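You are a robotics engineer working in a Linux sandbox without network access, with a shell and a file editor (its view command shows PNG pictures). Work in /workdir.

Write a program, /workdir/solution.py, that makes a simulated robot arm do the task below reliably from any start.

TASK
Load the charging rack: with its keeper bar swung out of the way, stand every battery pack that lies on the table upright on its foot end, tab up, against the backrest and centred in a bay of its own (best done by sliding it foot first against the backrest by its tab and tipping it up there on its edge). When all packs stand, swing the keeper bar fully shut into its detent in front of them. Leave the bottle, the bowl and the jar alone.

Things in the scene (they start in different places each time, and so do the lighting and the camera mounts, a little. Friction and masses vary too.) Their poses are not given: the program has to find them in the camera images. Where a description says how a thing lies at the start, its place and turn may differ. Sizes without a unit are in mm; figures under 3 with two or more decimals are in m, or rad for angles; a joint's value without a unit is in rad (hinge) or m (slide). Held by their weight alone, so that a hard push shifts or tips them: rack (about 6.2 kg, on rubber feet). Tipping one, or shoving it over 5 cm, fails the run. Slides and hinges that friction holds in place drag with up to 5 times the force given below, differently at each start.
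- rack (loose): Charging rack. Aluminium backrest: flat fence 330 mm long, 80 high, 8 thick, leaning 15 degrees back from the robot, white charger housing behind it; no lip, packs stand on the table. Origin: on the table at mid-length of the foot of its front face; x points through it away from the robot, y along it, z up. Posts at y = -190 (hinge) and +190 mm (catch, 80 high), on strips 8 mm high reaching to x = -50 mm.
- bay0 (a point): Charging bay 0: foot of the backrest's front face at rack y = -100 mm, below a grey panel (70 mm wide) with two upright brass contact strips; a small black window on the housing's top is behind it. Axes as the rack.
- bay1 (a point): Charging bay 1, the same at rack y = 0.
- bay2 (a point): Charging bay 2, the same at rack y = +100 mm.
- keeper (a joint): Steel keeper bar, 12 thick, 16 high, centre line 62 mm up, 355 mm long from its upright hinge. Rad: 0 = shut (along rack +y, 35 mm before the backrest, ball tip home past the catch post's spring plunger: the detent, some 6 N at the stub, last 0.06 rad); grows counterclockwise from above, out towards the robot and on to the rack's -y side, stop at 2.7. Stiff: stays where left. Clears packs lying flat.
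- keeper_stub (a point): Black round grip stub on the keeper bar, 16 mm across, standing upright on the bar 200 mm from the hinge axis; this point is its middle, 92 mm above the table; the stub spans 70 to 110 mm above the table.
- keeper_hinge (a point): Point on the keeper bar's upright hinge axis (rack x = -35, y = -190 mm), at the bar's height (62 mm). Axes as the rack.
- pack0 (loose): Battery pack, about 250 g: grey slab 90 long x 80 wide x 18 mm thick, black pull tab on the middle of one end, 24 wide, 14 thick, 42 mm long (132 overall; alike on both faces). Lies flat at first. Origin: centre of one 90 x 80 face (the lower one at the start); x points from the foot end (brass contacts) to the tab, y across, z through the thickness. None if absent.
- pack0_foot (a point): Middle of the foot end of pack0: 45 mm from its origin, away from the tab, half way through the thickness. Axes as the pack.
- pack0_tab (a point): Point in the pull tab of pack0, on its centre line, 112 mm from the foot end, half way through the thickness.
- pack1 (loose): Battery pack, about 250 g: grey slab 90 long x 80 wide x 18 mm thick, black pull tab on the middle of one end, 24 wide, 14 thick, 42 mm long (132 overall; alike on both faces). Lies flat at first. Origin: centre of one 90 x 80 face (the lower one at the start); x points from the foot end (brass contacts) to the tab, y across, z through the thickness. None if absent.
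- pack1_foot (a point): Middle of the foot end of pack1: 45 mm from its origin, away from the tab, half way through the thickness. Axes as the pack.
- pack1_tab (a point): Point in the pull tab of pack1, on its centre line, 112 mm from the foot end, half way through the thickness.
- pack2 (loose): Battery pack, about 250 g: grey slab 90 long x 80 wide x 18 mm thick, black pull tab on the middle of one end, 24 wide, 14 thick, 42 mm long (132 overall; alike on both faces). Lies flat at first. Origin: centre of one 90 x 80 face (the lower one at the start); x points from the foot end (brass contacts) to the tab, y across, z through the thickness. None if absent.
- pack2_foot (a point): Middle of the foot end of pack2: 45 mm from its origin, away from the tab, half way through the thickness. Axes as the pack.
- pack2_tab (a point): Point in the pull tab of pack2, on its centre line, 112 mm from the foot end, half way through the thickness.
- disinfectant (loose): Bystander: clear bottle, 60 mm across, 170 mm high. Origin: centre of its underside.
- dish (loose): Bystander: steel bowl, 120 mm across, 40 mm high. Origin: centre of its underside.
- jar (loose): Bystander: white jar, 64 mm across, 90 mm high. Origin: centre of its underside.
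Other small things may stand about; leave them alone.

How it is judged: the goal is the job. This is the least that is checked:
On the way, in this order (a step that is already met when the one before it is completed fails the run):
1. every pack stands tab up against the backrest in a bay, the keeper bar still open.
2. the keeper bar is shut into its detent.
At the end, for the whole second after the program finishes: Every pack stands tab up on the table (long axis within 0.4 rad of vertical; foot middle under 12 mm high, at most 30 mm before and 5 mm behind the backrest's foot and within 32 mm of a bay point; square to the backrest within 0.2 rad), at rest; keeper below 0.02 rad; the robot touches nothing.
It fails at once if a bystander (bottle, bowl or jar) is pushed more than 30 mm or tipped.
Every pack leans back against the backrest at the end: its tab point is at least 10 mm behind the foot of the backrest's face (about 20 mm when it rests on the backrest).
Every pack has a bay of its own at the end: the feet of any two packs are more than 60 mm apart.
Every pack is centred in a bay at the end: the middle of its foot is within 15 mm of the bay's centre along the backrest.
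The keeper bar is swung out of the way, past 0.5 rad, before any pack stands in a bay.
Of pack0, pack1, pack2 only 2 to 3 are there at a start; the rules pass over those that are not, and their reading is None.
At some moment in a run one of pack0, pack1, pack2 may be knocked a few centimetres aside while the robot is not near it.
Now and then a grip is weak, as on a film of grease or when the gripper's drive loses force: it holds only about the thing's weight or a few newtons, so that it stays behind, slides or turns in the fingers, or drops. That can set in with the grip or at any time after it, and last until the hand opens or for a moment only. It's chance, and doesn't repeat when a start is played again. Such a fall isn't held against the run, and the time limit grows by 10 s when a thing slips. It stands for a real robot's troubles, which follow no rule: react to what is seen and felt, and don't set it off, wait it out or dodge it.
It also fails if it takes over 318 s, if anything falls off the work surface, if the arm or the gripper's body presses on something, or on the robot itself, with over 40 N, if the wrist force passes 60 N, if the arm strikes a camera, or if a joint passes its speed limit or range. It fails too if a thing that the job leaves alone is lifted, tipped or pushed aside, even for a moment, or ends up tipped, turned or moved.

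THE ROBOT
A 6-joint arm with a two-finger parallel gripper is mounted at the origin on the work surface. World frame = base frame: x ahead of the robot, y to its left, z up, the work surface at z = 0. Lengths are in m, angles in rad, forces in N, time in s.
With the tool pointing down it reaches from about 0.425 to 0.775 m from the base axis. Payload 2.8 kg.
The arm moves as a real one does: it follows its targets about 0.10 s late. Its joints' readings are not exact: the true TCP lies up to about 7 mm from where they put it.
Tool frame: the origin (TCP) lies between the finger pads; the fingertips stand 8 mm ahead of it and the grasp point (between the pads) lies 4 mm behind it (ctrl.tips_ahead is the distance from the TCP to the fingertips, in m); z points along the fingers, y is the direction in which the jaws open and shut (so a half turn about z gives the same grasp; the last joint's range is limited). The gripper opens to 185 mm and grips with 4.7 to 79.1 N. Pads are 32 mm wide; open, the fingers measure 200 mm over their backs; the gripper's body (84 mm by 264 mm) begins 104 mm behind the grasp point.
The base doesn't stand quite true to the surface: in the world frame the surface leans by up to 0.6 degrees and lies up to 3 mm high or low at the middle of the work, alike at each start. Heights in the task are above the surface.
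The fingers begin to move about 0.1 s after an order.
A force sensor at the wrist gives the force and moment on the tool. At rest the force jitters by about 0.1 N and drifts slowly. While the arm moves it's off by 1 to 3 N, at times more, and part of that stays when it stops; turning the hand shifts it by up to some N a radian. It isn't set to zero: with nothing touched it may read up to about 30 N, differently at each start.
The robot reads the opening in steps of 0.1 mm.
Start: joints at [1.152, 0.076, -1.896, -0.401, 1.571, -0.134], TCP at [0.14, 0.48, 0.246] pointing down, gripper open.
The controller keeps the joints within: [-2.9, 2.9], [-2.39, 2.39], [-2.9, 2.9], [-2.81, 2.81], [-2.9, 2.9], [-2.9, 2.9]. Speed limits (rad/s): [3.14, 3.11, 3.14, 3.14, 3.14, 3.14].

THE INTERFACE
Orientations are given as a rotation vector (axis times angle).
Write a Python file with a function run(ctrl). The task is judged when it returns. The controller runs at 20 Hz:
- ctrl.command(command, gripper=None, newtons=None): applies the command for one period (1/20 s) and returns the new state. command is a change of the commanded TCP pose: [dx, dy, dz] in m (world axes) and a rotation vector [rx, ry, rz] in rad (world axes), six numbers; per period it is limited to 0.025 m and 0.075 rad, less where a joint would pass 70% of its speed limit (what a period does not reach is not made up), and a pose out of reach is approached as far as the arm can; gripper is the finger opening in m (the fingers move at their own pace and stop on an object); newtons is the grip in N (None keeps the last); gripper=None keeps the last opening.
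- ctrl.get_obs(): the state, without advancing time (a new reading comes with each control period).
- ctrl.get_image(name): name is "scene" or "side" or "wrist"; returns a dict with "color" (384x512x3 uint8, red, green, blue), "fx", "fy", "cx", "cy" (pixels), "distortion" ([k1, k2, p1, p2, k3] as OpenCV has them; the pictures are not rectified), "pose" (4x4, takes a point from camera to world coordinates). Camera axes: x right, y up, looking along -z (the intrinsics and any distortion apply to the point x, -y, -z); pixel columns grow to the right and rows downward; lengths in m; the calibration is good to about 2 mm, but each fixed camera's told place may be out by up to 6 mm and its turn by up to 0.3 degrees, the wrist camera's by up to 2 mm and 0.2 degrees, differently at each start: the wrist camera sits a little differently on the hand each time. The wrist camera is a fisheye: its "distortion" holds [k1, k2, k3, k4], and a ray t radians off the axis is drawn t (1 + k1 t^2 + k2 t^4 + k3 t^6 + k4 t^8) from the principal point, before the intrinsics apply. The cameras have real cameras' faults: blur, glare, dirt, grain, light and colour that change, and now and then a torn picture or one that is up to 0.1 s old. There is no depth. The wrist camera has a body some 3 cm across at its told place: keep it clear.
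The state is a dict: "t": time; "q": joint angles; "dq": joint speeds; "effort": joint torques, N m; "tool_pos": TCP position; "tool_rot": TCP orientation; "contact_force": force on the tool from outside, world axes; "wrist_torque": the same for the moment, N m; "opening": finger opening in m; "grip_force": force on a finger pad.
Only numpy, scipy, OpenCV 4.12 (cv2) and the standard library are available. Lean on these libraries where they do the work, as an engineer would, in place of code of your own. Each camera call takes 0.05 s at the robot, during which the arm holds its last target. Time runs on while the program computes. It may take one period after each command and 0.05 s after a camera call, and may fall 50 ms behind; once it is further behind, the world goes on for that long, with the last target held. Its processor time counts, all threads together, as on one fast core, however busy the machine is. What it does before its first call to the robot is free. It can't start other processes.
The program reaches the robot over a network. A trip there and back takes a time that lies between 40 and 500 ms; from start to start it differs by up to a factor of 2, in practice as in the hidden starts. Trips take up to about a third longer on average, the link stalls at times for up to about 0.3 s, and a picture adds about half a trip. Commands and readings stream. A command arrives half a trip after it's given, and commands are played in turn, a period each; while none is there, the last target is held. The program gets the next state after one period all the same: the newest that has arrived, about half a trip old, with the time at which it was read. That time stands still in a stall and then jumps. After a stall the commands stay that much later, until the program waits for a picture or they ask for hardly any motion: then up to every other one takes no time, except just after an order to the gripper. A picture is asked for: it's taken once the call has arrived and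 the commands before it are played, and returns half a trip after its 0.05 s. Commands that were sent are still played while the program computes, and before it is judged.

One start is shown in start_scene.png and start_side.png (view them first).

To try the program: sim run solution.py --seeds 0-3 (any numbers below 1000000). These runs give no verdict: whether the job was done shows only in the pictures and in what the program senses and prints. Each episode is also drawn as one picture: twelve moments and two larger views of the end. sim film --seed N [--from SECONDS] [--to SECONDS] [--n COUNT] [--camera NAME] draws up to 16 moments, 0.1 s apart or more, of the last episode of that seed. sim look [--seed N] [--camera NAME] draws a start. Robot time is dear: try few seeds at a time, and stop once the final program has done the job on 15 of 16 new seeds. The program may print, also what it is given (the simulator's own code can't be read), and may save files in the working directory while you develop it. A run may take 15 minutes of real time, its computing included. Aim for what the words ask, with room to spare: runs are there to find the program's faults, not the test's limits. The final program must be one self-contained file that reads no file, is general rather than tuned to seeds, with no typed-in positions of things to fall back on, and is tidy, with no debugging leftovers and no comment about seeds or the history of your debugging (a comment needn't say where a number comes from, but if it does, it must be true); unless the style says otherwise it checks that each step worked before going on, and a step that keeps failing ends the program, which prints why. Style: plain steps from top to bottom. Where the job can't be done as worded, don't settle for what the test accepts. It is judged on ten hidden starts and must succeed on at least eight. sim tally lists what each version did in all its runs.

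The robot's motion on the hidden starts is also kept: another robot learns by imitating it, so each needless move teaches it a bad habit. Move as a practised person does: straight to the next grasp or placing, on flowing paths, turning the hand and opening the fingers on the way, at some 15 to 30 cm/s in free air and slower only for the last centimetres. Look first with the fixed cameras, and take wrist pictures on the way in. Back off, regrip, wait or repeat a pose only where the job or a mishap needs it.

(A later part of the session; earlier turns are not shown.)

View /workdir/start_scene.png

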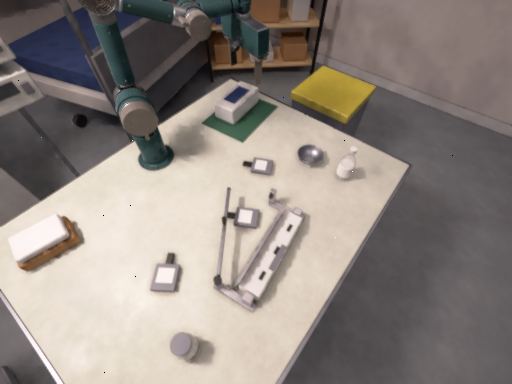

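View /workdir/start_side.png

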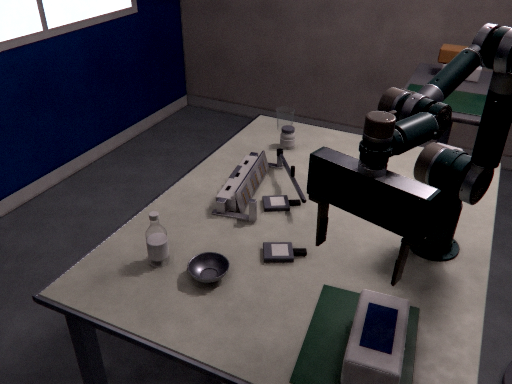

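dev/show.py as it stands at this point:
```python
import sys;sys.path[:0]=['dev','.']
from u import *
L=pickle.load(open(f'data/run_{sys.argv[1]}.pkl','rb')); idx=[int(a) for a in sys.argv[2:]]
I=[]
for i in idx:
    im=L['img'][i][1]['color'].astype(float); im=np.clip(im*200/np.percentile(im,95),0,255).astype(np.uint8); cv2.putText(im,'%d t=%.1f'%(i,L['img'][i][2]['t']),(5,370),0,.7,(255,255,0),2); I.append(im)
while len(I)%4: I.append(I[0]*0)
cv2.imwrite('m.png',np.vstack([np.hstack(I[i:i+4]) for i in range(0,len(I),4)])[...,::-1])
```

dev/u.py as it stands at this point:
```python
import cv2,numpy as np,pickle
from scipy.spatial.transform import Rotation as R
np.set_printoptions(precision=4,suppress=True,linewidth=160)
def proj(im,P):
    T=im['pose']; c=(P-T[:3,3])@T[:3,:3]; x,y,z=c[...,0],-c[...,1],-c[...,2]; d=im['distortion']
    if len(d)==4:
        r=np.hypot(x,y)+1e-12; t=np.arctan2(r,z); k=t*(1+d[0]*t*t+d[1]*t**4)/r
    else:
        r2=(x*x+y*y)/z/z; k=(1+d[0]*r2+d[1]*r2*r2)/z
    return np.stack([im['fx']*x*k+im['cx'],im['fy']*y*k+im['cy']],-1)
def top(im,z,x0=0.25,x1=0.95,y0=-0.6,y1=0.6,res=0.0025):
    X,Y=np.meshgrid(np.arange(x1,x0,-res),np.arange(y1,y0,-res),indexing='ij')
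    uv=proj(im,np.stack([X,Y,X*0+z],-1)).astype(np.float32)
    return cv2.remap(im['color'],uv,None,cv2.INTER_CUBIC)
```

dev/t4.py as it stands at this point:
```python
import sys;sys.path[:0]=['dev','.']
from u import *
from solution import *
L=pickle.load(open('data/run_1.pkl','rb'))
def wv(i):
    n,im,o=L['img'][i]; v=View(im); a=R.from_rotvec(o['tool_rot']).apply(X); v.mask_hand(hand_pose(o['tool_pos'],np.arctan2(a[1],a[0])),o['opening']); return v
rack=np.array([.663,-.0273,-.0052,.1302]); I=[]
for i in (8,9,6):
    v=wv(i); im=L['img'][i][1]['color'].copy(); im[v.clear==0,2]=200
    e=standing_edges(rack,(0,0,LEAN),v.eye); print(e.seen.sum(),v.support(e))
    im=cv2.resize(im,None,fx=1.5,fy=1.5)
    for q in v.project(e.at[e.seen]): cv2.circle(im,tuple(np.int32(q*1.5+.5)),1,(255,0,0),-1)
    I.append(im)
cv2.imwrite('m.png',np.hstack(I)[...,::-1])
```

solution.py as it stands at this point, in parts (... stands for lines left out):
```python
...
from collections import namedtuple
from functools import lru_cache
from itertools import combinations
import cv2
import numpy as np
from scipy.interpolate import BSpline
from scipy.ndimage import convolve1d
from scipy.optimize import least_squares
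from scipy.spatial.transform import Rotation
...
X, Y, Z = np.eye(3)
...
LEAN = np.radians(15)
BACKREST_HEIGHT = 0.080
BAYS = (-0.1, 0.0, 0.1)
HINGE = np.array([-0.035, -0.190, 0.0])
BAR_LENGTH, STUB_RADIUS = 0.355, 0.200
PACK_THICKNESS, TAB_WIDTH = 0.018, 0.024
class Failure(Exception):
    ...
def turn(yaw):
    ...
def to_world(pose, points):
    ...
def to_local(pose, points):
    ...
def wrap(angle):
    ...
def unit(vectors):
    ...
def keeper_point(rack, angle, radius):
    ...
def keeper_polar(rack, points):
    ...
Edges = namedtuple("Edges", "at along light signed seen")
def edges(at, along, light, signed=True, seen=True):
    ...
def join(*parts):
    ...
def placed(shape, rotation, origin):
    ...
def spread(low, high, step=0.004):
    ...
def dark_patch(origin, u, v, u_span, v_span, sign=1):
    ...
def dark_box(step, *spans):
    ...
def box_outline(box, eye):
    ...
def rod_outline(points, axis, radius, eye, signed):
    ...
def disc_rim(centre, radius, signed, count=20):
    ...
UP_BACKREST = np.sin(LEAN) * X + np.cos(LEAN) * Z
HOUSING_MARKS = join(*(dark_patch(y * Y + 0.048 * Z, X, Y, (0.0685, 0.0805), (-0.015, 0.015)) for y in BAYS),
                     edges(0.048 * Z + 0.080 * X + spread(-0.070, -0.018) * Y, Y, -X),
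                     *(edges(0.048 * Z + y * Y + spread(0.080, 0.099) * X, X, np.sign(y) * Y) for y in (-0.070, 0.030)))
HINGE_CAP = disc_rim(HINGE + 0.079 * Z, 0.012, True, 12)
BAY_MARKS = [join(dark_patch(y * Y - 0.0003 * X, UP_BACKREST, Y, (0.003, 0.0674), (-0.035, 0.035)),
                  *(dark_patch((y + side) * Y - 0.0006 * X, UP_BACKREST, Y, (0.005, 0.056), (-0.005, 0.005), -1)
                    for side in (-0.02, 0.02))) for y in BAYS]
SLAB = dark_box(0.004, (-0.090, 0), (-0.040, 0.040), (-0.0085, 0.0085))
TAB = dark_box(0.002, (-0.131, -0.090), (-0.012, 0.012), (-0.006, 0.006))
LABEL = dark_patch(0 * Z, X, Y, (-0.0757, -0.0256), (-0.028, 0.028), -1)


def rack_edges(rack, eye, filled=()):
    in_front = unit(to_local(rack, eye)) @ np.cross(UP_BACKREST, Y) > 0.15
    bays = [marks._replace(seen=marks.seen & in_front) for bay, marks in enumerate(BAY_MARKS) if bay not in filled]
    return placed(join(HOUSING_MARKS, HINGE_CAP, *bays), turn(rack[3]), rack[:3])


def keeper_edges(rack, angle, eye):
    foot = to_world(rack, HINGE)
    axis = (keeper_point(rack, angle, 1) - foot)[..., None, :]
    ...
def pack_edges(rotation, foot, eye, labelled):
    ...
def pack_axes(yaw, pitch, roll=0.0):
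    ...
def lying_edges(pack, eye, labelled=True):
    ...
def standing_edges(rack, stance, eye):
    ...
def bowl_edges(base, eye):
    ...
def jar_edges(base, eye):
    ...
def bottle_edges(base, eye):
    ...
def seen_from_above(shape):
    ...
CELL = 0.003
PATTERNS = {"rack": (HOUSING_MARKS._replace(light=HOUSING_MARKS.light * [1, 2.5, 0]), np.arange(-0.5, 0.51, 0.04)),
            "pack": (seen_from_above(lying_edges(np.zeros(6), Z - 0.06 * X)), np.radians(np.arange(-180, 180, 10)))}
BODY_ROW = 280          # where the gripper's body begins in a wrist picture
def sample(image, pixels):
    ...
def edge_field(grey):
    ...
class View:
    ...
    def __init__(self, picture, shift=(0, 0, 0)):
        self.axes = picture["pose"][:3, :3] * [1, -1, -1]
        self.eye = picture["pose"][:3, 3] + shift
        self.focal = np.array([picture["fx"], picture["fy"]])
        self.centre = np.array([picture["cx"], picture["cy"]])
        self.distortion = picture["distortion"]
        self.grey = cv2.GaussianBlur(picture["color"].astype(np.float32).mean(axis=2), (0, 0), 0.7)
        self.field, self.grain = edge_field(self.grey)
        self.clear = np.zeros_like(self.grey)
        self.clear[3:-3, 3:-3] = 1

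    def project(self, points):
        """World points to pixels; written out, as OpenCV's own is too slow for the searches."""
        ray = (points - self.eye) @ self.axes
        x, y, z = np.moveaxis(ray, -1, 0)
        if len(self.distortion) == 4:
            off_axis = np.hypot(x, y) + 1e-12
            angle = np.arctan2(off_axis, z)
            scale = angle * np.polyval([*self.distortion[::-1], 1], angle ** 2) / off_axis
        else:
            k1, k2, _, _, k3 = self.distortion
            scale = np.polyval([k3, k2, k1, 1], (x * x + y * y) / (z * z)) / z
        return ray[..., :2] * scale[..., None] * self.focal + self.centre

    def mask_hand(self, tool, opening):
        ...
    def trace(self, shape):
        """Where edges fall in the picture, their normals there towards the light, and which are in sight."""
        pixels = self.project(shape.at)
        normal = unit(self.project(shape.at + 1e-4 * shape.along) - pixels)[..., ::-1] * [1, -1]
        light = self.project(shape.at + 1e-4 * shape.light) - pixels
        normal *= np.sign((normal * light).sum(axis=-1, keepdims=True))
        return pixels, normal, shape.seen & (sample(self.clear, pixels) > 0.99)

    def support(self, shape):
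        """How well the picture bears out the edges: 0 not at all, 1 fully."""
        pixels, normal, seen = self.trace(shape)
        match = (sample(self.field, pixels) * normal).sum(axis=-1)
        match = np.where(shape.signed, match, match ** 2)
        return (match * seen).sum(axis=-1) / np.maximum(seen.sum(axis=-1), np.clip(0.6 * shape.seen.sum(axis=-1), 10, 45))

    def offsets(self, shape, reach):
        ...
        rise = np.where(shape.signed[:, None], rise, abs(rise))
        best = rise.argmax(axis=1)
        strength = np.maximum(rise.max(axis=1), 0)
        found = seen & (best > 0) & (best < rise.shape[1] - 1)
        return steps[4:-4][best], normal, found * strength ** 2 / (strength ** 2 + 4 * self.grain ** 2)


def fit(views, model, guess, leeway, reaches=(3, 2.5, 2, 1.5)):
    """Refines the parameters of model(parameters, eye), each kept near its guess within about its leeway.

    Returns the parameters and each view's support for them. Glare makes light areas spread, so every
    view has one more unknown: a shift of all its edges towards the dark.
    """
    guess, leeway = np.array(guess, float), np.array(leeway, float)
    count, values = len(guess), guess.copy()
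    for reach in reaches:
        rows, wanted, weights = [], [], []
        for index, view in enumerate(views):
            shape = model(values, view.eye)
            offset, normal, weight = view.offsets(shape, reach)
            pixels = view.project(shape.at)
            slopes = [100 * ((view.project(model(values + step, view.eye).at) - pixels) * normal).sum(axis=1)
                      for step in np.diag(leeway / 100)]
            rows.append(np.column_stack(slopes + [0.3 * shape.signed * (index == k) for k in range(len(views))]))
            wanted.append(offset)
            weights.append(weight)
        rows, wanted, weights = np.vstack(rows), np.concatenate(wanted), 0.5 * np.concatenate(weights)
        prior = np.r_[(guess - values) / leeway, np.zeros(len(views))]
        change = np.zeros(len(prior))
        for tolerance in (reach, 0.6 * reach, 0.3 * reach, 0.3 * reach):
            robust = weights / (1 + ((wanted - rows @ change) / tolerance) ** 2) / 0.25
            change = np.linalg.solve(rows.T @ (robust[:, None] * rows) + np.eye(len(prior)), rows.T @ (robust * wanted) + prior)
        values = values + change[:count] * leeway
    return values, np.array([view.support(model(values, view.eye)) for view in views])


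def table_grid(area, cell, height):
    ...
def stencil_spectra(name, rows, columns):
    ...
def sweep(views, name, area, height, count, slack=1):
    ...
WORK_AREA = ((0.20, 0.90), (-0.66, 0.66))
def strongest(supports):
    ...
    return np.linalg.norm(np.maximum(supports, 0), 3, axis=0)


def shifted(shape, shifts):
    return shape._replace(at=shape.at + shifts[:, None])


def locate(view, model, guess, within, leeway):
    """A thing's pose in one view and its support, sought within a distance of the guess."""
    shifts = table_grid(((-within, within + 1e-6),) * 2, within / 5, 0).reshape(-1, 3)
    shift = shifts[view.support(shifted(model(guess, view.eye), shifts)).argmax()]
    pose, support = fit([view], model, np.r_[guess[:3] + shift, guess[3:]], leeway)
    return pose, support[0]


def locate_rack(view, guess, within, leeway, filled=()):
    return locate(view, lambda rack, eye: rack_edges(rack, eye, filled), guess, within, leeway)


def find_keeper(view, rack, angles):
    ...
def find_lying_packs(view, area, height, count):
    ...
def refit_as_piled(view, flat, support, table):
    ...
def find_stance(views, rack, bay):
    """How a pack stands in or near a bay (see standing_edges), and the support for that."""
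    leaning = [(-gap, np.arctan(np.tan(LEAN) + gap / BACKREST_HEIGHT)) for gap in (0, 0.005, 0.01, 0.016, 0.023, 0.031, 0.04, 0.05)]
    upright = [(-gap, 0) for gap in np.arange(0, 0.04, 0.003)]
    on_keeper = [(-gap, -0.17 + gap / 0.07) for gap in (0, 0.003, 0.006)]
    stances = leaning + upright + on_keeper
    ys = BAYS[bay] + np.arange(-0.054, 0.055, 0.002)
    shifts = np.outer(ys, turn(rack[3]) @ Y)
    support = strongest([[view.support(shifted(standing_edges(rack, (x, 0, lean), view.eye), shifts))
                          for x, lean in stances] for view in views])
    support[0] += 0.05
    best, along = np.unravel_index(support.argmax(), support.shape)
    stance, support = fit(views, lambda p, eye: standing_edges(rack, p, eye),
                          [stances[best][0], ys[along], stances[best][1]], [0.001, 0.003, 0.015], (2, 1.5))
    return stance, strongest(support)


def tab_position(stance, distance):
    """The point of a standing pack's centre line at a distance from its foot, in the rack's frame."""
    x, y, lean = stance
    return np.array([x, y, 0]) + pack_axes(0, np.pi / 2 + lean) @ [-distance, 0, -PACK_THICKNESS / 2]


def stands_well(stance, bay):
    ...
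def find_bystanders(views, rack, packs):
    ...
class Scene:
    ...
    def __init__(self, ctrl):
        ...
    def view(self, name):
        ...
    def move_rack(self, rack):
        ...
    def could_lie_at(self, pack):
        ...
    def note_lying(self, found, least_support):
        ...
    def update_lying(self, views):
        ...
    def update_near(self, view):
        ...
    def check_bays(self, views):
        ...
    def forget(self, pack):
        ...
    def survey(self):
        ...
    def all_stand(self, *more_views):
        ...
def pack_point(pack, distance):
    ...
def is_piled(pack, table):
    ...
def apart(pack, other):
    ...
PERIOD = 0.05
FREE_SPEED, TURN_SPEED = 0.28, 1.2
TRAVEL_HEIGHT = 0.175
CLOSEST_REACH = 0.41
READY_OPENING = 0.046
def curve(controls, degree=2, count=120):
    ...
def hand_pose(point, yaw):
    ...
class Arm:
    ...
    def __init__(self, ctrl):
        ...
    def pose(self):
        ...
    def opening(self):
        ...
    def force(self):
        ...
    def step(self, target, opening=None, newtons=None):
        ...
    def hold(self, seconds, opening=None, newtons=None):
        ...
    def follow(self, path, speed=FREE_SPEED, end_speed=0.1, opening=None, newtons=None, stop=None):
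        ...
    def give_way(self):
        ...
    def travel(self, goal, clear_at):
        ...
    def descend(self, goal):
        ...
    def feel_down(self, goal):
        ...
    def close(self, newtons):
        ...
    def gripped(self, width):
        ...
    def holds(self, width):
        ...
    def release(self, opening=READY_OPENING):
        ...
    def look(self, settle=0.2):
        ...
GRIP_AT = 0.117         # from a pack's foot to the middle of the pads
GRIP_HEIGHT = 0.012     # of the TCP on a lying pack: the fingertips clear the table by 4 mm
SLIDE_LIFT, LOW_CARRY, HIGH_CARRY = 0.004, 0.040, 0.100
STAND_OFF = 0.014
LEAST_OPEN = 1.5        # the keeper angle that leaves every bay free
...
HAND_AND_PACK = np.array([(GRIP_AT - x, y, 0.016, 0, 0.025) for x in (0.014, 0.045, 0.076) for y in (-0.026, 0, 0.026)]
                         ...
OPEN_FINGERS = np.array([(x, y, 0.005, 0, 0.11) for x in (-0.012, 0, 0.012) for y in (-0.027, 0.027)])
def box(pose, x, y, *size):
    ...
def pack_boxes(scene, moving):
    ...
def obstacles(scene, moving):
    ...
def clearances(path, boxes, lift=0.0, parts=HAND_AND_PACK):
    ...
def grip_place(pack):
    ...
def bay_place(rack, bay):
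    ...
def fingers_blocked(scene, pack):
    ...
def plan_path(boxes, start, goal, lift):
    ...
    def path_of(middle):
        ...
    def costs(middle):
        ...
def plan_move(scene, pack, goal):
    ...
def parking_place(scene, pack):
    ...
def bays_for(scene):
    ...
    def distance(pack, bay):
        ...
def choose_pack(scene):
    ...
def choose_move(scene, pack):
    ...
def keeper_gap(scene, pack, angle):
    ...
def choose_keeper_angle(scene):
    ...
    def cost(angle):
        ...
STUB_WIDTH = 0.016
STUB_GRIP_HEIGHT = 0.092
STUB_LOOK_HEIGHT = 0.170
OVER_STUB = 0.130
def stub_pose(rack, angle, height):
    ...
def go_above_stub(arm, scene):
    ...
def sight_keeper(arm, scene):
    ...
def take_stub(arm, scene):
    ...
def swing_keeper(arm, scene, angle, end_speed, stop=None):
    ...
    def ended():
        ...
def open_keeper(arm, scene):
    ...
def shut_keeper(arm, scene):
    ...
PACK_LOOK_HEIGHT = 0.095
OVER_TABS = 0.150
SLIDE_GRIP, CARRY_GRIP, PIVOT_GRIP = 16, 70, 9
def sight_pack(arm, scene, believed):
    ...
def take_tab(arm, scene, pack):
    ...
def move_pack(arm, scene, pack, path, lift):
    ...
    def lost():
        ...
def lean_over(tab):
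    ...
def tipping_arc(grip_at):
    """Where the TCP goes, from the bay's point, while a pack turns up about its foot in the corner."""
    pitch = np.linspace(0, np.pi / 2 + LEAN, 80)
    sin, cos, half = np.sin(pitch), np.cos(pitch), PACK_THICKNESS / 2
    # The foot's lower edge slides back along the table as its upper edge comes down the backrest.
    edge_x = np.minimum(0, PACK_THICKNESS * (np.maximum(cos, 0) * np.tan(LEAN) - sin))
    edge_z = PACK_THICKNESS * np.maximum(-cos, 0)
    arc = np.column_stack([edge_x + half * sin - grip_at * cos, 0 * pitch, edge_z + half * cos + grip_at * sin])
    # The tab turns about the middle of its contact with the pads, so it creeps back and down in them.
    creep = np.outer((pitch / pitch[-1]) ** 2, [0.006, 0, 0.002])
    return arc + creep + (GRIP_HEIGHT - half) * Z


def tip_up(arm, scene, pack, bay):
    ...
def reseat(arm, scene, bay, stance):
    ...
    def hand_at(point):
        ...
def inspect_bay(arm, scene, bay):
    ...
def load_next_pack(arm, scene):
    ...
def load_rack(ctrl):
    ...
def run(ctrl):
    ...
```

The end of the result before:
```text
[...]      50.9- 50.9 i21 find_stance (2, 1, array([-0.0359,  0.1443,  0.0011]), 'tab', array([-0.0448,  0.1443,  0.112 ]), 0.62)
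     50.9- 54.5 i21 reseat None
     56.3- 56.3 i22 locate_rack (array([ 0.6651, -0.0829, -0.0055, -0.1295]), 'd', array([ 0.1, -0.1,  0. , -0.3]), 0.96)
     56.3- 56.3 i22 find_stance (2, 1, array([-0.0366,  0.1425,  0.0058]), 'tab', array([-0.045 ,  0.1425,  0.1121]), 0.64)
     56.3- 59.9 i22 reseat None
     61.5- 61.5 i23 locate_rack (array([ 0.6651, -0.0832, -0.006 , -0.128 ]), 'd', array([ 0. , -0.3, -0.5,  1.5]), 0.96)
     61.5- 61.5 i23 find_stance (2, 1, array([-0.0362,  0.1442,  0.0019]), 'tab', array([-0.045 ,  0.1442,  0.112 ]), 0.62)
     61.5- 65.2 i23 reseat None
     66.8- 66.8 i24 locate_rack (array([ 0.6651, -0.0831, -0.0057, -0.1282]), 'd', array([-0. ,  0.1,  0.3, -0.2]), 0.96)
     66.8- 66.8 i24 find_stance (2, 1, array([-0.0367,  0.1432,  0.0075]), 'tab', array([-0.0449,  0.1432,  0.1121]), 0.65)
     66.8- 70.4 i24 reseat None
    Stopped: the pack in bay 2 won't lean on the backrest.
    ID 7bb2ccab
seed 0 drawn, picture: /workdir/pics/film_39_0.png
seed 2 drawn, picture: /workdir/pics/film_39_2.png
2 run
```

```bash
cd /workdir; python3 dev/show.py 0 5 7 10 11 12 14 16 17; cp m.png m2.png; python3 dev/show.py 2 10 15 16 17 20 21 22 14; python3 -c "
import cv2,numpy as np; cv2.imwrite('m.png',np.vstack([cv2.imread('m2.png'),cv2.imread('m.png')]))"
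```

View /workdir/m.png

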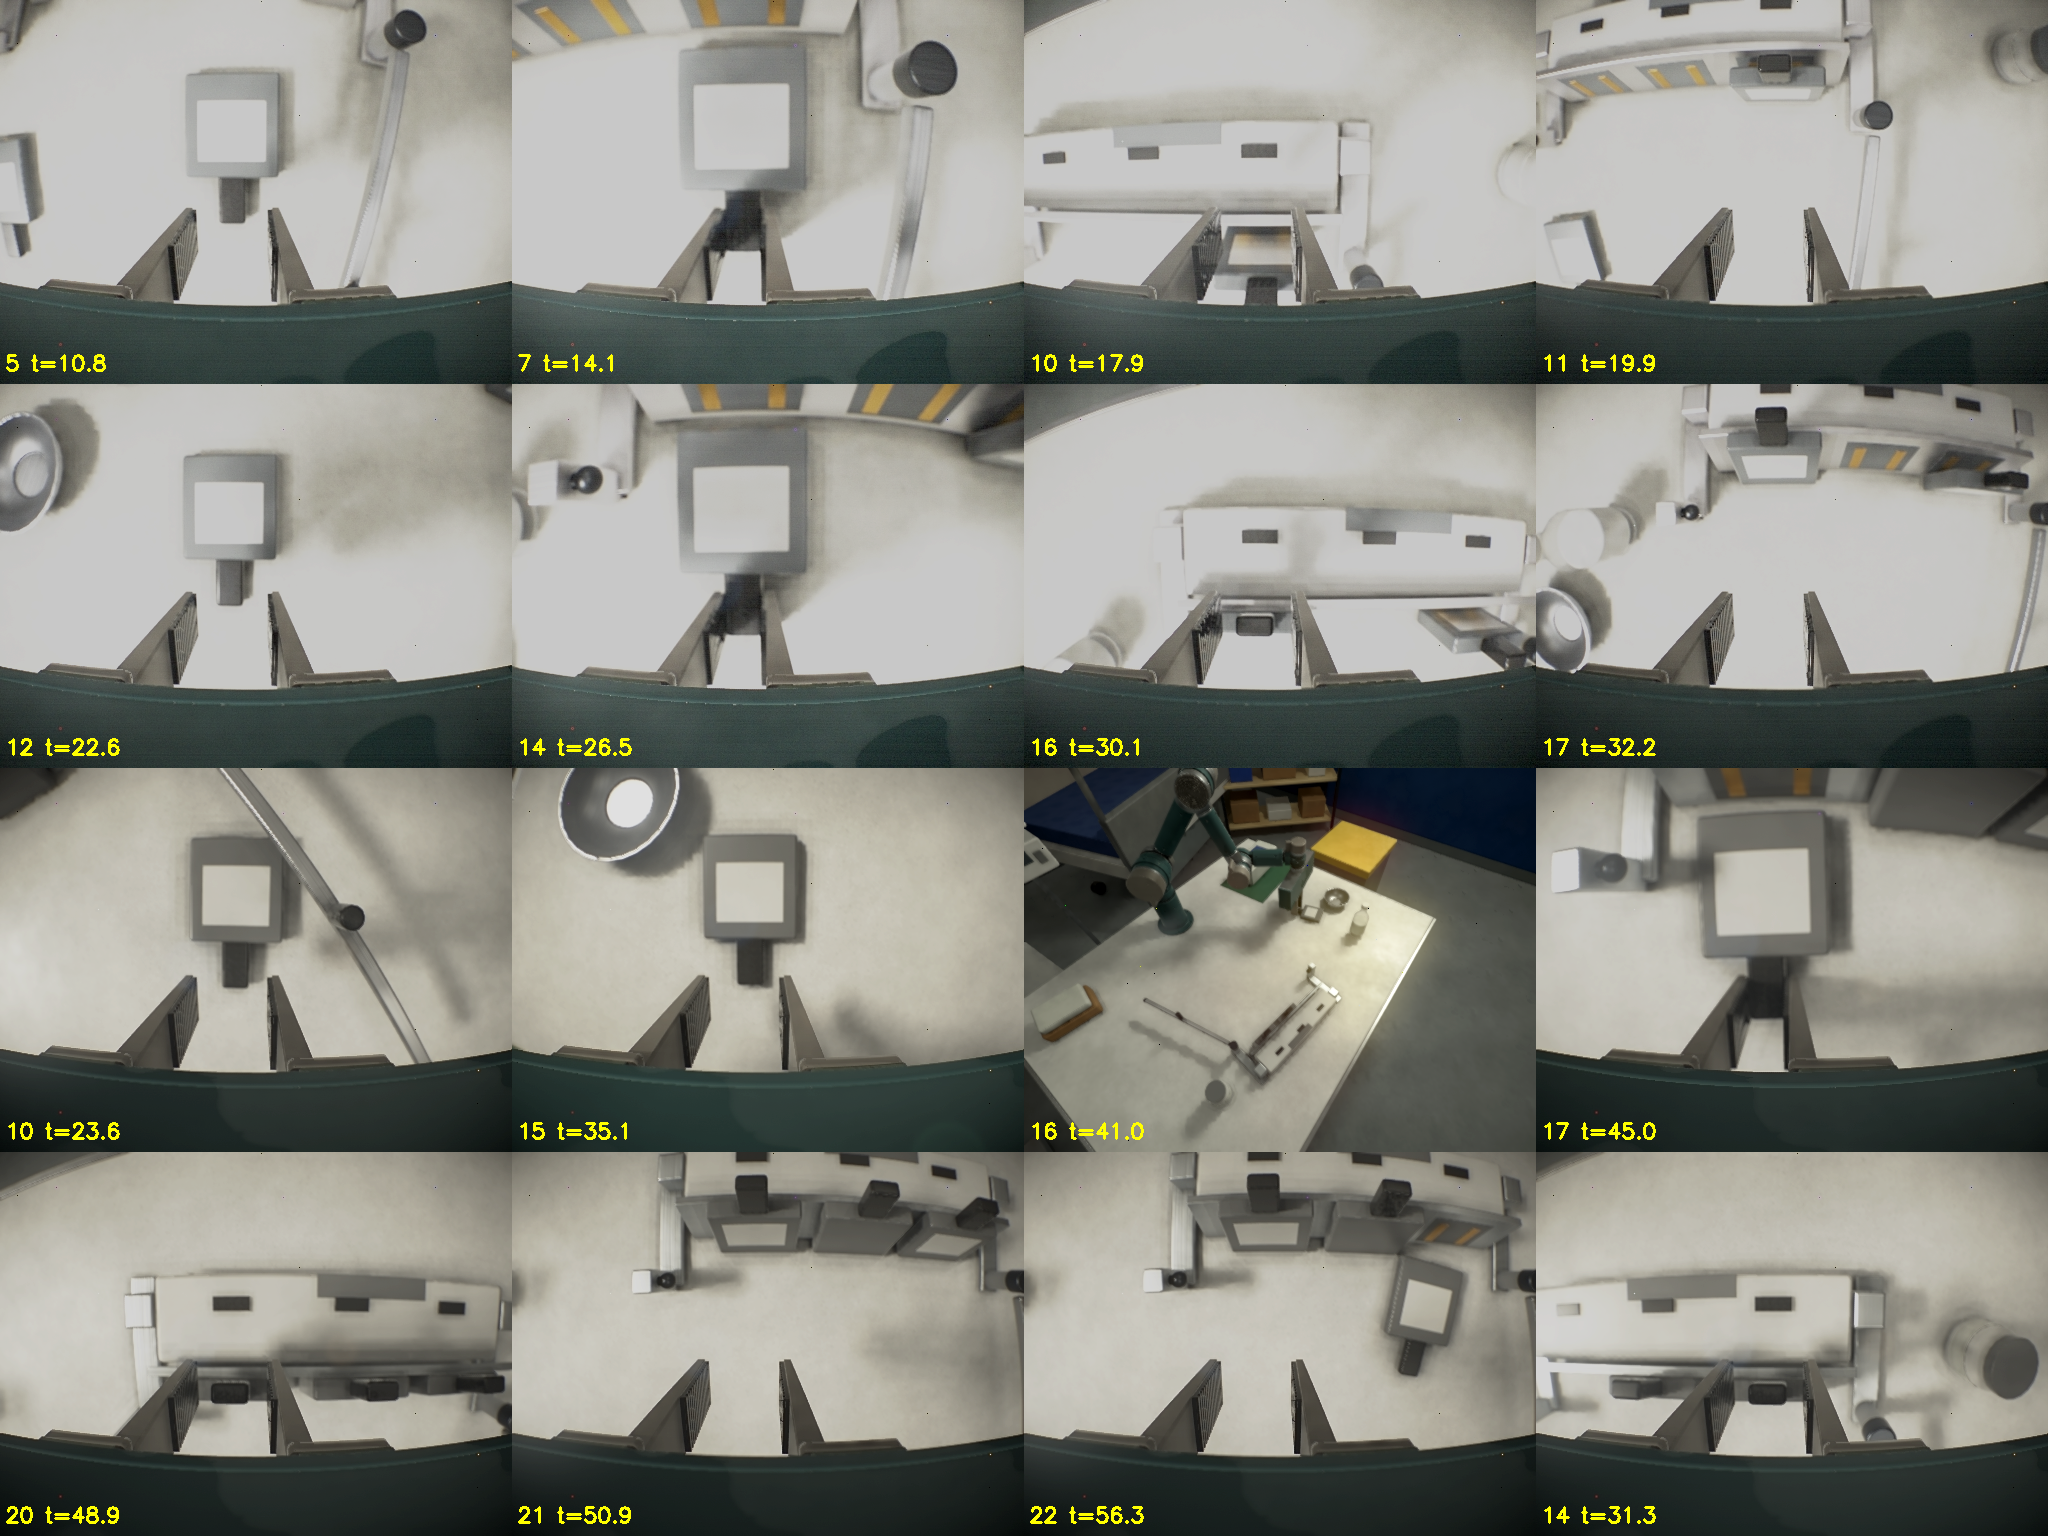

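```bash
cd /workdir; cat > dev/log.py <<'E'
import sys;sys.path[:0]=['dev','.']
from u import *
L=pickle.load(open(f'data/run_{sys.argv[1]}.pkl','rb')); t0,t1=map(float,sys.argv[2:4]); n=int(sys.argv[4]) if len(sys.argv)>4 else 2
c=np.zeros(3); c0=None; f0=None
for i,(d,k,o) in enumerate(L['st']):
    if c0 is None: c0=o['tool_pos'].copy()
    c+=d[:3]
    if t0<o['t']<t1 and i%n==0:
        if f0 is None: f0=o['contact_force']; q0=o['wrist_torque']
        print('%.2f'%o['t'],((c+c0)*1000).round(1),(o['tool_pos']*1000).round(1),(o['contact_force']-f0).round(1),(o['wrist_torque']-q0).round(2),round(o['opening']*1000,1),round(o['grip_force'],1))
E
python3 dev/log.py 0 11.6 17.6; echo;  python3 dev/log.py 0 26.4 29.6 3
```

```text
11.66 [470.5  -9.1  22.6] [470.1  -8.1  40.8] [0. 0. 0.] [0. 0. 0.] 46.0 0.0
11.74 [470.5  -9.1  17.6] [469.4  -8.   30.9] [ 0.1 -0.6 -0.2] [-0.01 -0.01 -0.01] 46.0 0.0
11.83 [470.5  -9.1  13.9] [469.6  -8.   23.7] [-0.2  0.1 -0.1] [-0.01 -0.02 -0.  ] 46.0 0.0
11.95 [470.5  -9.1  11.6] [470.2  -8.1  18.1] [0.7 0.2 0.2] [-0.   -0.05 -0.01] 46.0 0.0
12.05 [470.5  -9.1  10.7] [470.5  -8.2  14.6] [-0.   0.4  0. ] [-0.   -0.03  0.  ] 46.0 0.0
12.16 [470.5  -9.1  10.6] [470.5  -8.2  12.1] [0.2 0.5 0.2] [ 0.   -0.02 -0.01] 46.0 0.0
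12.26 [470.5  -9.1  10.6] [470.6  -8.2  11.2] [-0.1  0.7  0.3] [ 0.01 -0.02 -0.01] 46.0 0.0
12.67 [470.6  -9.1  10.7] [470.7  -8.5  11.2] [-0.1  2.   0.5] [ 0.37 -0.02  0.1 ] 23.8 16.0
12.77 [472.4 -10.5  11.3] [470.7  -8.7  11.2] [0.1 2.1 0.6] [ 0.39 -0.03  0.12] 23.8 16.0
12.86 [479.  -15.2  12.2] [470.7  -8.9  11.2] [0.1 2.1 0.6] [ 0.38 -0.04  0.11] 23.8 16.0
12.97 [490.5 -22.3  12.6] [470.7  -9.5  11.1] [-2.4  5.7  8.2] [1.34 0.48 0.2 ] 23.8 16.0
13.06 [502.9 -28.2  12.3] [473.1 -12.   10.7] [-5.7  5.3  8.9] [1.11 1.16 0.17] 23.8 16.0
13.15 [512.6 -31.5  12. ] [481.5 -17.9  11.4] [-0.2 -0.3 -2.2] [0.   0.23 0.  ] 23.8 16.0
13.27 [519.8 -33.3  11.8] [496.4 -26.   11.7] [-0.1 -1.  -2. ] [-0.08  0.14 -0.01] 23.8 16.0
13.35 [525.3 -34.5  11.8] [505.8 -29.9  11.5] [ 1.1 -1.4 -1.8] [-0.06  0.09  0.01] 23.8 16.0
13.47 [528.7 -35.2  11.7] [515.3 -32.7  11. ] [-0.3 -1.1 -1.9] [-0.03  0.18 -0.  ] 23.8 16.0
13.57 [530.  -35.5  11.7] [521.9 -34.1  11.2] [ 0.  -1.1 -2.2] [-0.03  0.14  0.  ] 23.8 16.0
13.68 [530.2 -35.5  11.7] [527.2 -35.1  11.7] [ 0.5 -1.  -1.8] [-0.01  0.12  0.  ] 23.8 16.0
13.77 [530.2 -35.5  11.7] [529.3 -35.5  11.9] [ 0.5 -1.  -2. ] [-0.03  0.13 -0.01] 23.8 16.0
13.88 [530.2 -35.5  11.7] [529.8 -35.6  11.9] [ 0.  -0.8 -1.8] [-0.01  0.19  0.01] 23.8 16.0
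14.22 [530.4 -35.6  11.7] [530.1 -35.7  12. ] [-0.1 -0.8 -1.9] [-0.01  0.19 -0.01] 23.8 16.0
14.32 [531.9 -36.   11.7] [530.2 -35.7  12.1] [-0.7 -0.8 -1. ] [-0.02  0.22 -0.01] 23.9 9.0
14.42 [535.3 -36.7  11.8] [530.5 -35.8  12.2] [-0.5 -0.8 -1.1] [-0.02  0.22  0.  ] 23.9 9.0
14.50 [539.7 -37.8  12.9] [531.3 -35.9  12.1] [-1.  -0.5 -0.6] [0.02 0.26 0.02] 23.9 9.0
14.62 [543.8 -38.6  17.5] [534.7 -36.6  12.1] [-0.9 -1.  -1.1] [-0.01  0.24  0.01] 23.9 9.0
14.71 [547.2 -39.3  26.8] [538.6 -37.3  12.7] [-0.6 -0.9 -1.9] [-0.    0.21  0.01] 23.9 9.0
14.81 [550.6 -39.8  38.9] [541.7 -37.9  14. ] [-0.1 -0.8 -2.2] [-0.02  0.17 -0.01] 23.9 9.0
14.92 [554.5 -40.4  51.2] [544.8 -38.5  21.6] [-0.4 -1.3 -2.9] [-0.01  0.18  0.02] 23.9 9.0
15.01 [559.4 -41.1  63.1] [548.1 -39.2  32.6] [-0.8 -1.  -1.9] [0.07 0.23 0.06] 23.9 9.0
15.11 [565.8 -42.1  74.3] [552.6 -40.1  45.7] [-0.9 -0.7 -0.2] [-0.02  0.32  0.03] 23.9 9.0
15.19 [573.6 -43.3  84.4] [556.3 -40.8  55.9] [-1.5  0.  -0. ] [0.14 0.57 0.02] 23.9 9.0
15.30 [582.7 -44.7  93.4] [562.4 -41.9  68.2] [-4.8  0.6  0.9] [0.42 1.17 0.03] 23.9 9.0
15.41 [593.  -46.3 101.1] [570.2 -43.4  79.4] [-7.7  1.8  5.2] [0.75 2.   0.03] 23.9 9.0
15.52 [604.2 -48.  107.2] [578.1 -45.   88. ] [-10.4   3.    6.4] [1.02 2.47 0.03] 23.8 9.0
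15.59 [616.1 -49.8 111.8] [585.5 -46.4  94.6] [-8.2  2.7  6.2] [1.01 2.15 0.  ] 23.8 9.0
15.71 [628.5 -51.7 114.9] [599.9 -49.3 106.1] [ 0.8 -0.8 -0.2] [-0.01  0.01  0.01] 23.8 9.0
15.81 [641.2 -53.7 116.5] [611.6 -51.6 111.7] [-0.2 -1.  -1. ] [0.02 0.06 0.01] 23.8 9.0
15.91 [653.8 -55.6 117.1] [623.8 -53.8 115.4] [-0.3  0.  -0.1] [ 0.14  0.18 -0.  ] 23.8 9.0
16.00 [665.1 -57.4 117.2] [635.4 -55.6 117.6] [-0.6 -0.3  1.6] [ 0.18  0.19 -0.01] 23.8 9.0
16.10 [674.2 -58.7 117. ] [648.1 -57.5 118.8] [ 0.  -0.4  0.9] [0.17 0.14 0.01] 23.8 9.0
16.22 [680.6 -59.7 116.5] [661.8 -59.7 118.8] [-0.1 -0.8 -0.8] [ 0.08  0.1  -0.  ] 23.8 9.0
16.31 [684.7 -60.4 115.5] [670.7 -61.2 118.2] [-0.3 -0.9  0.7] [ 0.13  0.16 -0.  ] 23.8 9.0
16.40 [687.2 -60.7 113.9] [677.9 -62.3 118. ] [-0.5 -1.   0. ] [0.09 0.14 0.01] 23.8 9.0
16.49 [688.6 -60.9 112.1] [682.9 -62.8 117.6] [ 0.1 -0.7  1.7] [-0.    0.14  0.02] 23.8 9.0
16.59 [689.2 -61.  111.1] [686.6 -62.7 117.1] [-0.  -2.6  5.6] [-0.47  0.12  0.03] 23.8 9.0
16.70 [689.4 -61.1 110.8] [689.  -62.7 116.6] [ 0.3 -3.7 10.5] [-0.76  0.02  0.03] 23.8 9.0
16.81 [689.4 -61.1 110.8] [690.8 -63.1 116.1] [ 1.6 -3.8 14.3] [-0.77 -0.19  0.05] 23.8 9.0
16.92 [689.4 -61.1 110.8] [691.5 -63.2 115.7] [ 2.1 -4.  15.3] [-0.76 -0.27  0.03] 23.8 9.0
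17.01 [689.4 -61.1 110.8] [691.6 -63.2 115.7] [ 2.  -4.2 15.1] [-0.78 -0.27  0.03] 23.8 9.0

26.58 [559.5 161.1  11.6] [559.1 161.3  11.9] [0. 0. 0.] [0. 0. 0.] 23.9 16.0
26.74 [562.4 160.3  11.5] [559.3 161.4  12. ] [-0.2 -0.2  0.4] [-0.06  0.02 -0.01] 23.9 9.0
26.88 [568.6 158.6  12.7] [560.6 161.   11.9] [-0.9  0.2  1. ] [-0.01  0.08  0.01] 23.9 9.0
26.92 [574.2 157.3  22.1] [561.3 160.8  11.9] [-0.7  0.5  1. ] [-0.01  0.06  0.  ] 23.9 9.0
27.18 [579.2 156.5  39.6] [569.2 158.6  13.3] [0.8 0.3 1.2] [-0.01 -0.08 -0.  ] 23.9 9.0
27.32 [585.6 155.6  57.9] [569.  158.2  12.7] [-0.9  1.3  1. ] [0.17 0.06 0.08] 23.9 9.0
27.48 [594.8 154.2  74.9] [573.7 156.8  23.3] [-0.1  0.7  0.1] [-0.03 -0.01 -0.01] 23.9 9.0
27.64 [607.2 152.4  89.6] [580.7 156.   44.8] [0.2 0.3 0.8] [-0.02 -0.08  0.  ] 23.9 9.0
27.79 [622.3 150.1 101.4] [588.2 155.   62.9] [-0.3  0.7  1.1] [-0.01  0.03 -0.01] 23.9 9.0
27.93 [639.5 147.6 110. ] [597.8 153.7  78.2] [-4.1  0.3  3. ] [ 0.15  0.86 -0.02] 23.9 9.0
28.08 [657.9 144.8 115. ] [611.1 152.1  92.3] [-5.1  0.6  5.3] [ 0.1   1.33 -0.05] 23.9 9.0
28.23 [677. 142. 117.] [628.5 149.5 106.8] [0.1 0.3 0.6] [-0.03 -0.12  0.  ] 23.9 9.0
28.38 [694.6 139.4 117.3] [645.  146.9 113.8] [0.5 0.5 0.5] [-0.01 -0.08 -0.01] 23.9 9.0
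28.42 [707.2 137.5 116.9] [650.1 146.1 115.2] [-0.6  0.   0.8] [-0.03 -0.06  0.01] 23.9 9.0
28.68 [714.2 136.5 115.6] [683.4 141.1 119.1] [0.3 0.4 0.8] [-0.01 -0.03  0.  ] 23.9 9.0
28.83 [717.5 136.  113.1] [696.8 139.  118.8] [-0.9 -0.1  0.1] [0.02 0.07 0.  ] 23.9 9.0
28.99 [718.7 135.8 111.2] [708.3 137.4 118.5] [0.4 0.2 0.8] [-0.02  0.01 -0.  ] 23.9 9.0
29.13 [718.9 135.8 110.9] [715.3 136.6 117.5] [0.8 0.5 5.2] [ 0.05 -0.07 -0.01] 23.9 9.0
29.27 [718.9 135.8 110.9] [719.4 136.2 116.7] [ 1.8  0.1 12.5] [-0.05 -0.34 -0.  ] 23.9 9.0
```

```bash
cd /workdir; cat > dev/ed.py <<'E'
s=open('/workdir/solution.py').read()
def rep(a,b):
    global s
    assert s.count(a)>=1,a
    s=s.replace(a,b)
def between(a,b,new):
    global s
    i=s.index(a); j=s.index(b,i); s=s[:i]+new+s[j:]
def save(): open('/workdir/solution.py','w').write(s)
E
python3 - <<'E'
import sys; sys.path.insert(0,'dev')
from ed import *
rep("        self.field, self.grain = edge_field(self.grey)\n","""        self.field, self.grain = edge_field(self.grey)
        self.close_up = len(self.distortion) == 4
        if self.close_up:
            self.field = edge_field(cv2.GaussianBlur(self.grey, (0, 0), 1.5))[0]
""")
rep("        if len(self.distortion) == 4:\n            off","        if self.close_up:\n            off")
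rep('''    def support(self, shape):
        """How well the picture bears out the edges: 0 not at all, 1 fully."""''','''    def support(self, shape, in_sight=0.7):
        """How well the picture bears out the edges, from 0 to 1; less if under a share in_sight of them shows."""''')
rep("np.clip(0.6 * shape.seen.sum(axis=-1), 10, 45))","in_sight * shape.seen.sum(axis=-1) + 1)")
rep("def fit(views, model, guess, leeway, reaches=(3, 2.5, 2, 1.5)):","def fit(views, model, guess, leeway, in_sight=0.7):")
rep("    for reach in reaches:\n","    for reach in (7, 5, 3, 2, 1.5) if views[0].close_up else (3, 2, 1.5):\n")
rep("view.support(model(values, view.eye)) for","view.support(model(values, view.eye), in_sight) for")
rep("def locate(view, model, guess, within, leeway):","def locate(view, model, guess, within, leeway, in_sight=0.7):")
rep("shifts)).argmax()]","shifts), in_sight).argmax()]"); rep("guess[3:]], leeway)","guess[3:]], leeway, in_sight)")
rep("filled), guess, within, leeway)","filled), guess, within, leeway, in_sight=0.12)")
between("    support = strongest([[view.support(shifted(standing","def tab_position",'''
    def support_of(stance, shifts):
        """The tab counts for more than the slab, which is grey like the rack."""
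        def in_view(view):
            shape = shifted(standing_edges(rack, stance, view.eye), shifts)
            return sum(weight * view.support(shape._replace(seen=shape.seen & part), 0.4)
                       for weight, part in ((0.6, IS_TAB), (0.4, ~IS_TAB)))
        return strongest([in_view(view) for view in views])
    support = np.array([support_of((x, 0, lean), shifts) for x, lean in stances])
    starts = [(stances[k][0], ys[support[k].argmax()], stances[k][1]) for k in {0, *np.argsort(support.max(axis=1))[-2:]}]
    fits = [fit(views, lambda p, eye: standing_edges(rack, p, eye), start, [0.001, 0.003, 0.015])[0] for start in starts]
    return max(((stance, support_of(stance, np.zeros((1, 3)))[0]) for stance in fits), key=lambda found: found[1])


''')
rep("\n\n\ndef rack_edges","\nIS_TAB = np.repeat([False, True, False], [len(shape.at) for shape in (SLAB[0], TAB[0], LABEL)])\n\n\ndef rack_edges")
rep("    return arc + creep + (GRIP_HEIGHT - half) * Z","""    # A little slack keeps the foot from jamming in the corner.
    slack = np.interp(pitch, [0, 0.5, 1.2, pitch[-1]], [0, 0.005, 0.005, 0.001])[:, None] * np.column_stack([-cos, 0 * pitch, sin])
    return arc + creep + slack + (GRIP_HEIGHT - half) * Z""")
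save()
E
cat > dev/t4.py <<'E'
import sys;sys.path[:0]=['dev','.']
from u import *
from solution import *
def wv(L,i):
    n,im,o=L['img'][i]; v=View(im); a=R.from_rotvec(o['tool_rot']).apply(X); v.mask_hand(hand_pose(o['tool_pos'],np.arctan2(a[1],a[0])),o['opening']); return v
if __name__=='__main__':
  for s,rack,P,S in ((0,[.6744,.0423,-.0048,-.149],(5,12),((10,0),(11,0),(11,1),(16,2),(17,2),(17,1),(17,0))),(1,[.663,-.0273,-.005,.13],(5,10,14,21,22,27),((8,1),(9,1),(9,0),(9,2),(17,0),(18,0),(21,0),(21,1))),(2,[.6655,-.082,-.005,-.13],(5,10,15,22),((9,1),(14,0),(20,2),(21,2),(22,2),(22,1),(22,0)))):
    L=pickle.load(open(f'data/run_{s}.pkl','rb')); rack=np.array(rack)
    for i in P:
        v=wv(L,i); x,y,_=v.eye
        for p,q in find_lying_packs(v,((x-.24,x+.24),(y-.24,y+.24)),rack[2],4):
            if q>.35: print(s,i,p,round(q,2),refit_as_piled(v,p,q,rack[2]) if q<.8 else '')
    for i,b in S:
        v=wv(L,i); r,q=locate_rack(v,rack,.006,[.003,.003,.002,.008],{b}); st,su=find_stance([v],r,b); print('  st',s,i,b,r,round(q,2),st,tab_position(st,.112)[0].round(4),round(su,2))
E
python3 dev/t4.py
```

```text
0 5 [ 0.5863 -0.0107 -0.0034 -0.0519  0.0007  0.0003] 0.79 (array([ 0.5863, -0.0107, -0.0034, -0.0519,  0.0007,  0.0003]), np.float64(0.7923469492824865))
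0 12 [ 0.5496  0.2471 -0.0042 -0.0152  0.0003  0.0003] 0.87 
0 12 [ 0.6034  0.4583 -0.0052  0.4836 -0.0003 -0.0001] 0.41 (array([ 0.6034,  0.4583, -0.0052,  0.4836, -0.0003, -0.0001]), np.float64(0.40572275202377106))
0 12 [ 0.534   0.1282 -0.0045 -1.6015  0.      0.0002] 0.35 (array([ 0.534 ,  0.1282, -0.0045, -1.6015,  0.    ,  0.0002]), np.float64(0.35186462375184324))
  st 0 10 0 [ 0.6747  0.043  -0.0048 -0.1496] 0.93 [-0.0104 -0.0918  0.3782] 0.0226 0.72
  st 0 11 0 [ 0.6739  0.0429 -0.0045 -0.1489] 0.57 [-0.0032 -0.134   0.2572] 0.0166 0.33
  st 0 11 1 [ 0.674   0.0429 -0.0047 -0.1477] 0.47 [0.0003 0.0346 0.0136] -0.0072 0.35
  st 0 16 2 [ 0.6744  0.0423 -0.0052 -0.1492] 0.98 [-0.0002  0.1293  0.2552] 0.0194 0.38
  st 0 17 2 [ 0.6735  0.0415 -0.0048 -0.1466] 0.67 [-0.0033  0.0994  0.3011] 0.0213 0.74
  st 0 17 1 [ 0.6742  0.0355 -0.0101 -0.1474] 0.38 [0.0017 0.035  0.0441] -0.0023 0.43
  st 0 17 0 [ 0.6734  0.0416 -0.0049 -0.1478] 0.49 [ 0.002  -0.0994 -0.0219] -0.0095 0.76
1 5 [ 0.5423 -0.1238 -0.0052 -0.224   0.0015 -0.0004] 0.86 
1 5 [ 0.4335 -0.3779 -0.0044 -0.6748  0.0002  0.001 ] 0.91 
1 5 [ 0.5205 -0.0794 -0.0018  1.341   0.0001  0.    ] 0.35 (array([ 0.5084, -0.0679,  0.0215,  1.375 ,  0.1734,  0.1039]), np.float64(0.4620653595546411))
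1 5 [ 0.3393 -0.0764 -0.0092  2.9105 -0.0005  0.0003] 0.35 (array([ 0.3393, -0.0764, -0.0092,  2.9105, -0.0005,  0.0003]), np.float64(0.35426354354457085))
1 10 [ 0.4356 -0.3766 -0.0049 -0.6793  0.0012  0.0004] 0.83 
1 10 [ 0.2828 -0.3038 -0.0022  2.4503  0.0003  0.0001] 0.4 (array([ 0.2828, -0.3038, -0.0022,  2.4503,  0.0003,  0.0001]), np.float64(0.40300815561959746))
1 10 [ 0.357  -0.3131 -0.0049  2.4608 -0.      0.0001] 0.4 (array([ 0.357 , -0.3131, -0.0049,  2.4608, -0.    ,  0.0001]), np.float64(0.4021182862291017))
1 14 [ 0.6632 -0.1267 -0.0066  0.1295  0.0012 -0.0003] 0.78 (array([ 0.6632, -0.1267, -0.0066,  0.1295,  0.0012, -0.0003]), np.float64(0.7782808541791117))
1 14 [ 0.7327 -0.1561 -0.0105  0.1459 -0.0003 -0.0003] 0.43 (array([ 0.7327, -0.1561, -0.0105,  0.1459, -0.0003, -0.0003]), np.float64(0.4277404490517758))
1 21 [ 0.6418 -0.0022  0.0013  0.2562  0.0006  0.    ] 0.65 (array([ 0.6418, -0.0022,  0.0013,  0.2562,  0.0006,  0.    ]), np.float64(0.6524847244662333))
1 21 [ 0.638  -0.102  -0.0052 -0.199   0.0002 -0.0002] 0.38 (array([ 0.641 , -0.1055,  0.0168, -0.1871, -0.0699, -0.1387]), np.float64(0.6996198606923558))
1 21 [ 0.7204 -0.0341 -0.0008  0.1155  0.0002  0.0001] 0.36 (array([ 0.7218, -0.0304, -0.0187,  0.227 ,  0.428 ,  0.1938]), np.float64(0.4501321020257061))
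1 21 [ 0.5632 -0.0255  0.0017 -2.8663  0.0006  0.0001] 0.47 (array([ 0.5632, -0.0255,  0.0017, -2.8663,  0.0006,  0.0001]), np.float64(0.47192273123499023))
1 22 [ 0.6378 -0.1033 -0.0082 -0.1989  0.0004  0.    ] 0.71 (array([ 0.6378, -0.1033, -0.0082, -0.1989,  0.0004,  0.    ]), np.float64(0.7140496869265309))
1 22 [ 0.6428  0.0039  0.0016  0.3434  0.0005 -0.    ] 0.65 (array([ 0.6428,  0.0039,  0.0016,  0.3434,  0.0005, -0.    ]), np.float64(0.6534035958304861))
1 22 [ 0.5797  0.1626 -0.0059 -3.0728  0.      0.0001] 0.38 (array([ 0.5797,  0.1626, -0.0059, -3.0728,  0.    ,  0.0001]), np.float64(0.3792976795348886))
1 27 [ 0.6407 -0.0998 -0.0078 -0.0986 -0.0001 -0.0003] 0.68 (array([ 0.6407, -0.0998, -0.0078, -0.0986, -0.0001, -0.0003]), np.float64(0.6761252239001362))
1 27 [ 0.6477 -0.0236  0.0046  0.1607  0.0007 -0.0002] 0.65 (array([ 0.6477, -0.0236,  0.0046,  0.1607,  0.0007, -0.0002]), np.float64(0.65079782293308))
1 27 [ 0.6111  0.01   -0.0053  1.7118 -0.      0.    ] 0.36 (array([ 0.6111,  0.01  , -0.0053,  1.7118, -0.    ,  0.    ]), np.float64(0.357939295082213))
1 27 [ 0.7026 -0.2269 -0.0089 -1.5363 -0.0001 -0.    ] 0.35 (array([ 0.7026, -0.2269, -0.0089, -1.5363, -0.0001, -0.    ]), np.float64(0.3523323386199252))
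  st 1 8 1 [ 0.6631 -0.0273 -0.005   0.1305] 0.95 [-0.0048  0.0209  0.3173] 0.0216 0.69
  st 1 9 1 [ 0.6628 -0.0274 -0.005   0.131 ] 0.48 [-0.0039 -0.0005  0.3033] 0.021 0.67
  st 1 9 0 [ 0.6629 -0.0272 -0.0055  0.1305] 0.25 [-0.0238 -0.155   0.0069] -0.032 0.35
  st 1 9 2 [ 0.6628 -0.0274 -0.005   0.1316] 0.41 [-0.0358  0.1388 -0.0059] -0.0455 0.61
  st 1 17 0 [ 0.6633 -0.0267 -0.0048  0.1297] 0.94 [-0.0047 -0.071   0.3202] 0.022 0.67
  st 1 18 0 [ 0.6632 -0.027  -0.0048  0.1297] 0.27 [-0.0038 -0.1007  0.3007] 0.0208 0.59
  st 1 21 0 [ 0.6632 -0.0268 -0.0047  0.1296] 0.19 [-0.0265 -0.0797  0.0086] -0.0346 0.38
  st 1 21 1 [ 0.6632 -0.0268 -0.0048  0.1305] 0.23 [-0.0251 -0.0466  0.0078] -0.0332 0.44
2 5 [ 0.5551  0.0013 -0.0063 -0.4618  0.0015 -0.0003] 0.86 
2 5 [ 0.4943 -0.2631 -0.0036 -0.4499  0.0006  0.0002] 0.87 
2 5 [ 0.6491  0.0094 -0.0044 -1.8352  0.0003  0.0001] 0.47 (array([ 0.6491,  0.0094, -0.0044, -1.8352,  0.0003,  0.0001]), np.float64(0.47211843362559935))
2 10 [ 0.4961 -0.2632 -0.005  -0.4591  0.0012 -0.    ] 0.76 (array([ 0.4961, -0.2632, -0.005 , -0.4591,  0.0012, -0.    ]), np.float64(0.7591639623460559))
2 15 [ 0.5164  0.4054 -0.0099  0.2847  0.0003  0.0004] 0.62 (array([ 0.5175,  0.4036,  0.0163,  0.3178, -0.1287, -0.3169]), np.float64(0.8203285214750631))
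2 15 [ 0.4374  0.3651 -0.0072  1.0611  0.     -0.    ] 0.36 (array([ 0.4374,  0.3651, -0.0072,  1.0611,  0.    , -0.    ]), np.float64(0.36446648797722037))
2 15 [ 0.3144  0.3617 -0.0071 -2.9964 -0.0002 -0.0001] 0.44 (array([ 0.3144,  0.3617, -0.0071, -2.9964, -0.0002, -0.0001]), np.float64(0.4432773411844362))
2 22 [ 0.6291 -0.1658 -0.0054 -0.3048  0.0007 -0.0003] 0.89 
2 22 [ 0.6265  0.0766 -0.0075 -2.9828 -0.0003  0.    ] 0.36 (array([ 0.629 ,  0.0781,  0.0073, -2.976 , -0.1913, -0.2629]), np.float64(0.4789537324716354))
2 22 [ 0.6763 -0.0308 -0.0066 -1.9659 -0.0001 -0.    ] 0.39 (array([ 0.6763, -0.0308, -0.0066, -1.9659, -0.0001, -0.    ]), np.float64(0.394763468898212))
  st 2 9 1 [ 0.6659 -0.0819 -0.0053 -0.1299] 0.96 [-0.005   0.018   0.3168] 0.0213 0.7
  st 2 14 0 [ 0.6664 -0.0812 -0.0064 -0.1313] 0.92 [ 0.0005 -0.0709  0.2704] 0.0218 0.58
  st 2 20 2 [ 0.6655 -0.0822 -0.0053 -0.1311] 0.99 [-0.0048  0.113   0.3183] 0.0217 0.68
  st 2 21 2 [ 0.6657 -0.0829 -0.0069 -0.1298] 0.25 [-0.0363  0.1488 -0.004 ] -0.0458 0.75
  st 2 22 2 [ 0.6645 -0.0829 -0.0039 -0.1283] 0.45 [-0.0332  0.1449 -0.0101] -0.0433 0.69
  st 2 22 1 [ 0.663  -0.0786  0.0014 -0.1274] 0.52 [-0.0006 -0.0016  0.2774] 0.0214 0.67
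  st 2 22 0 [ 0.6634 -0.0783  0.001  -0.1301] 0.24 [-0.0255 -0.1439  0.0202] -0.0322 0.55
```

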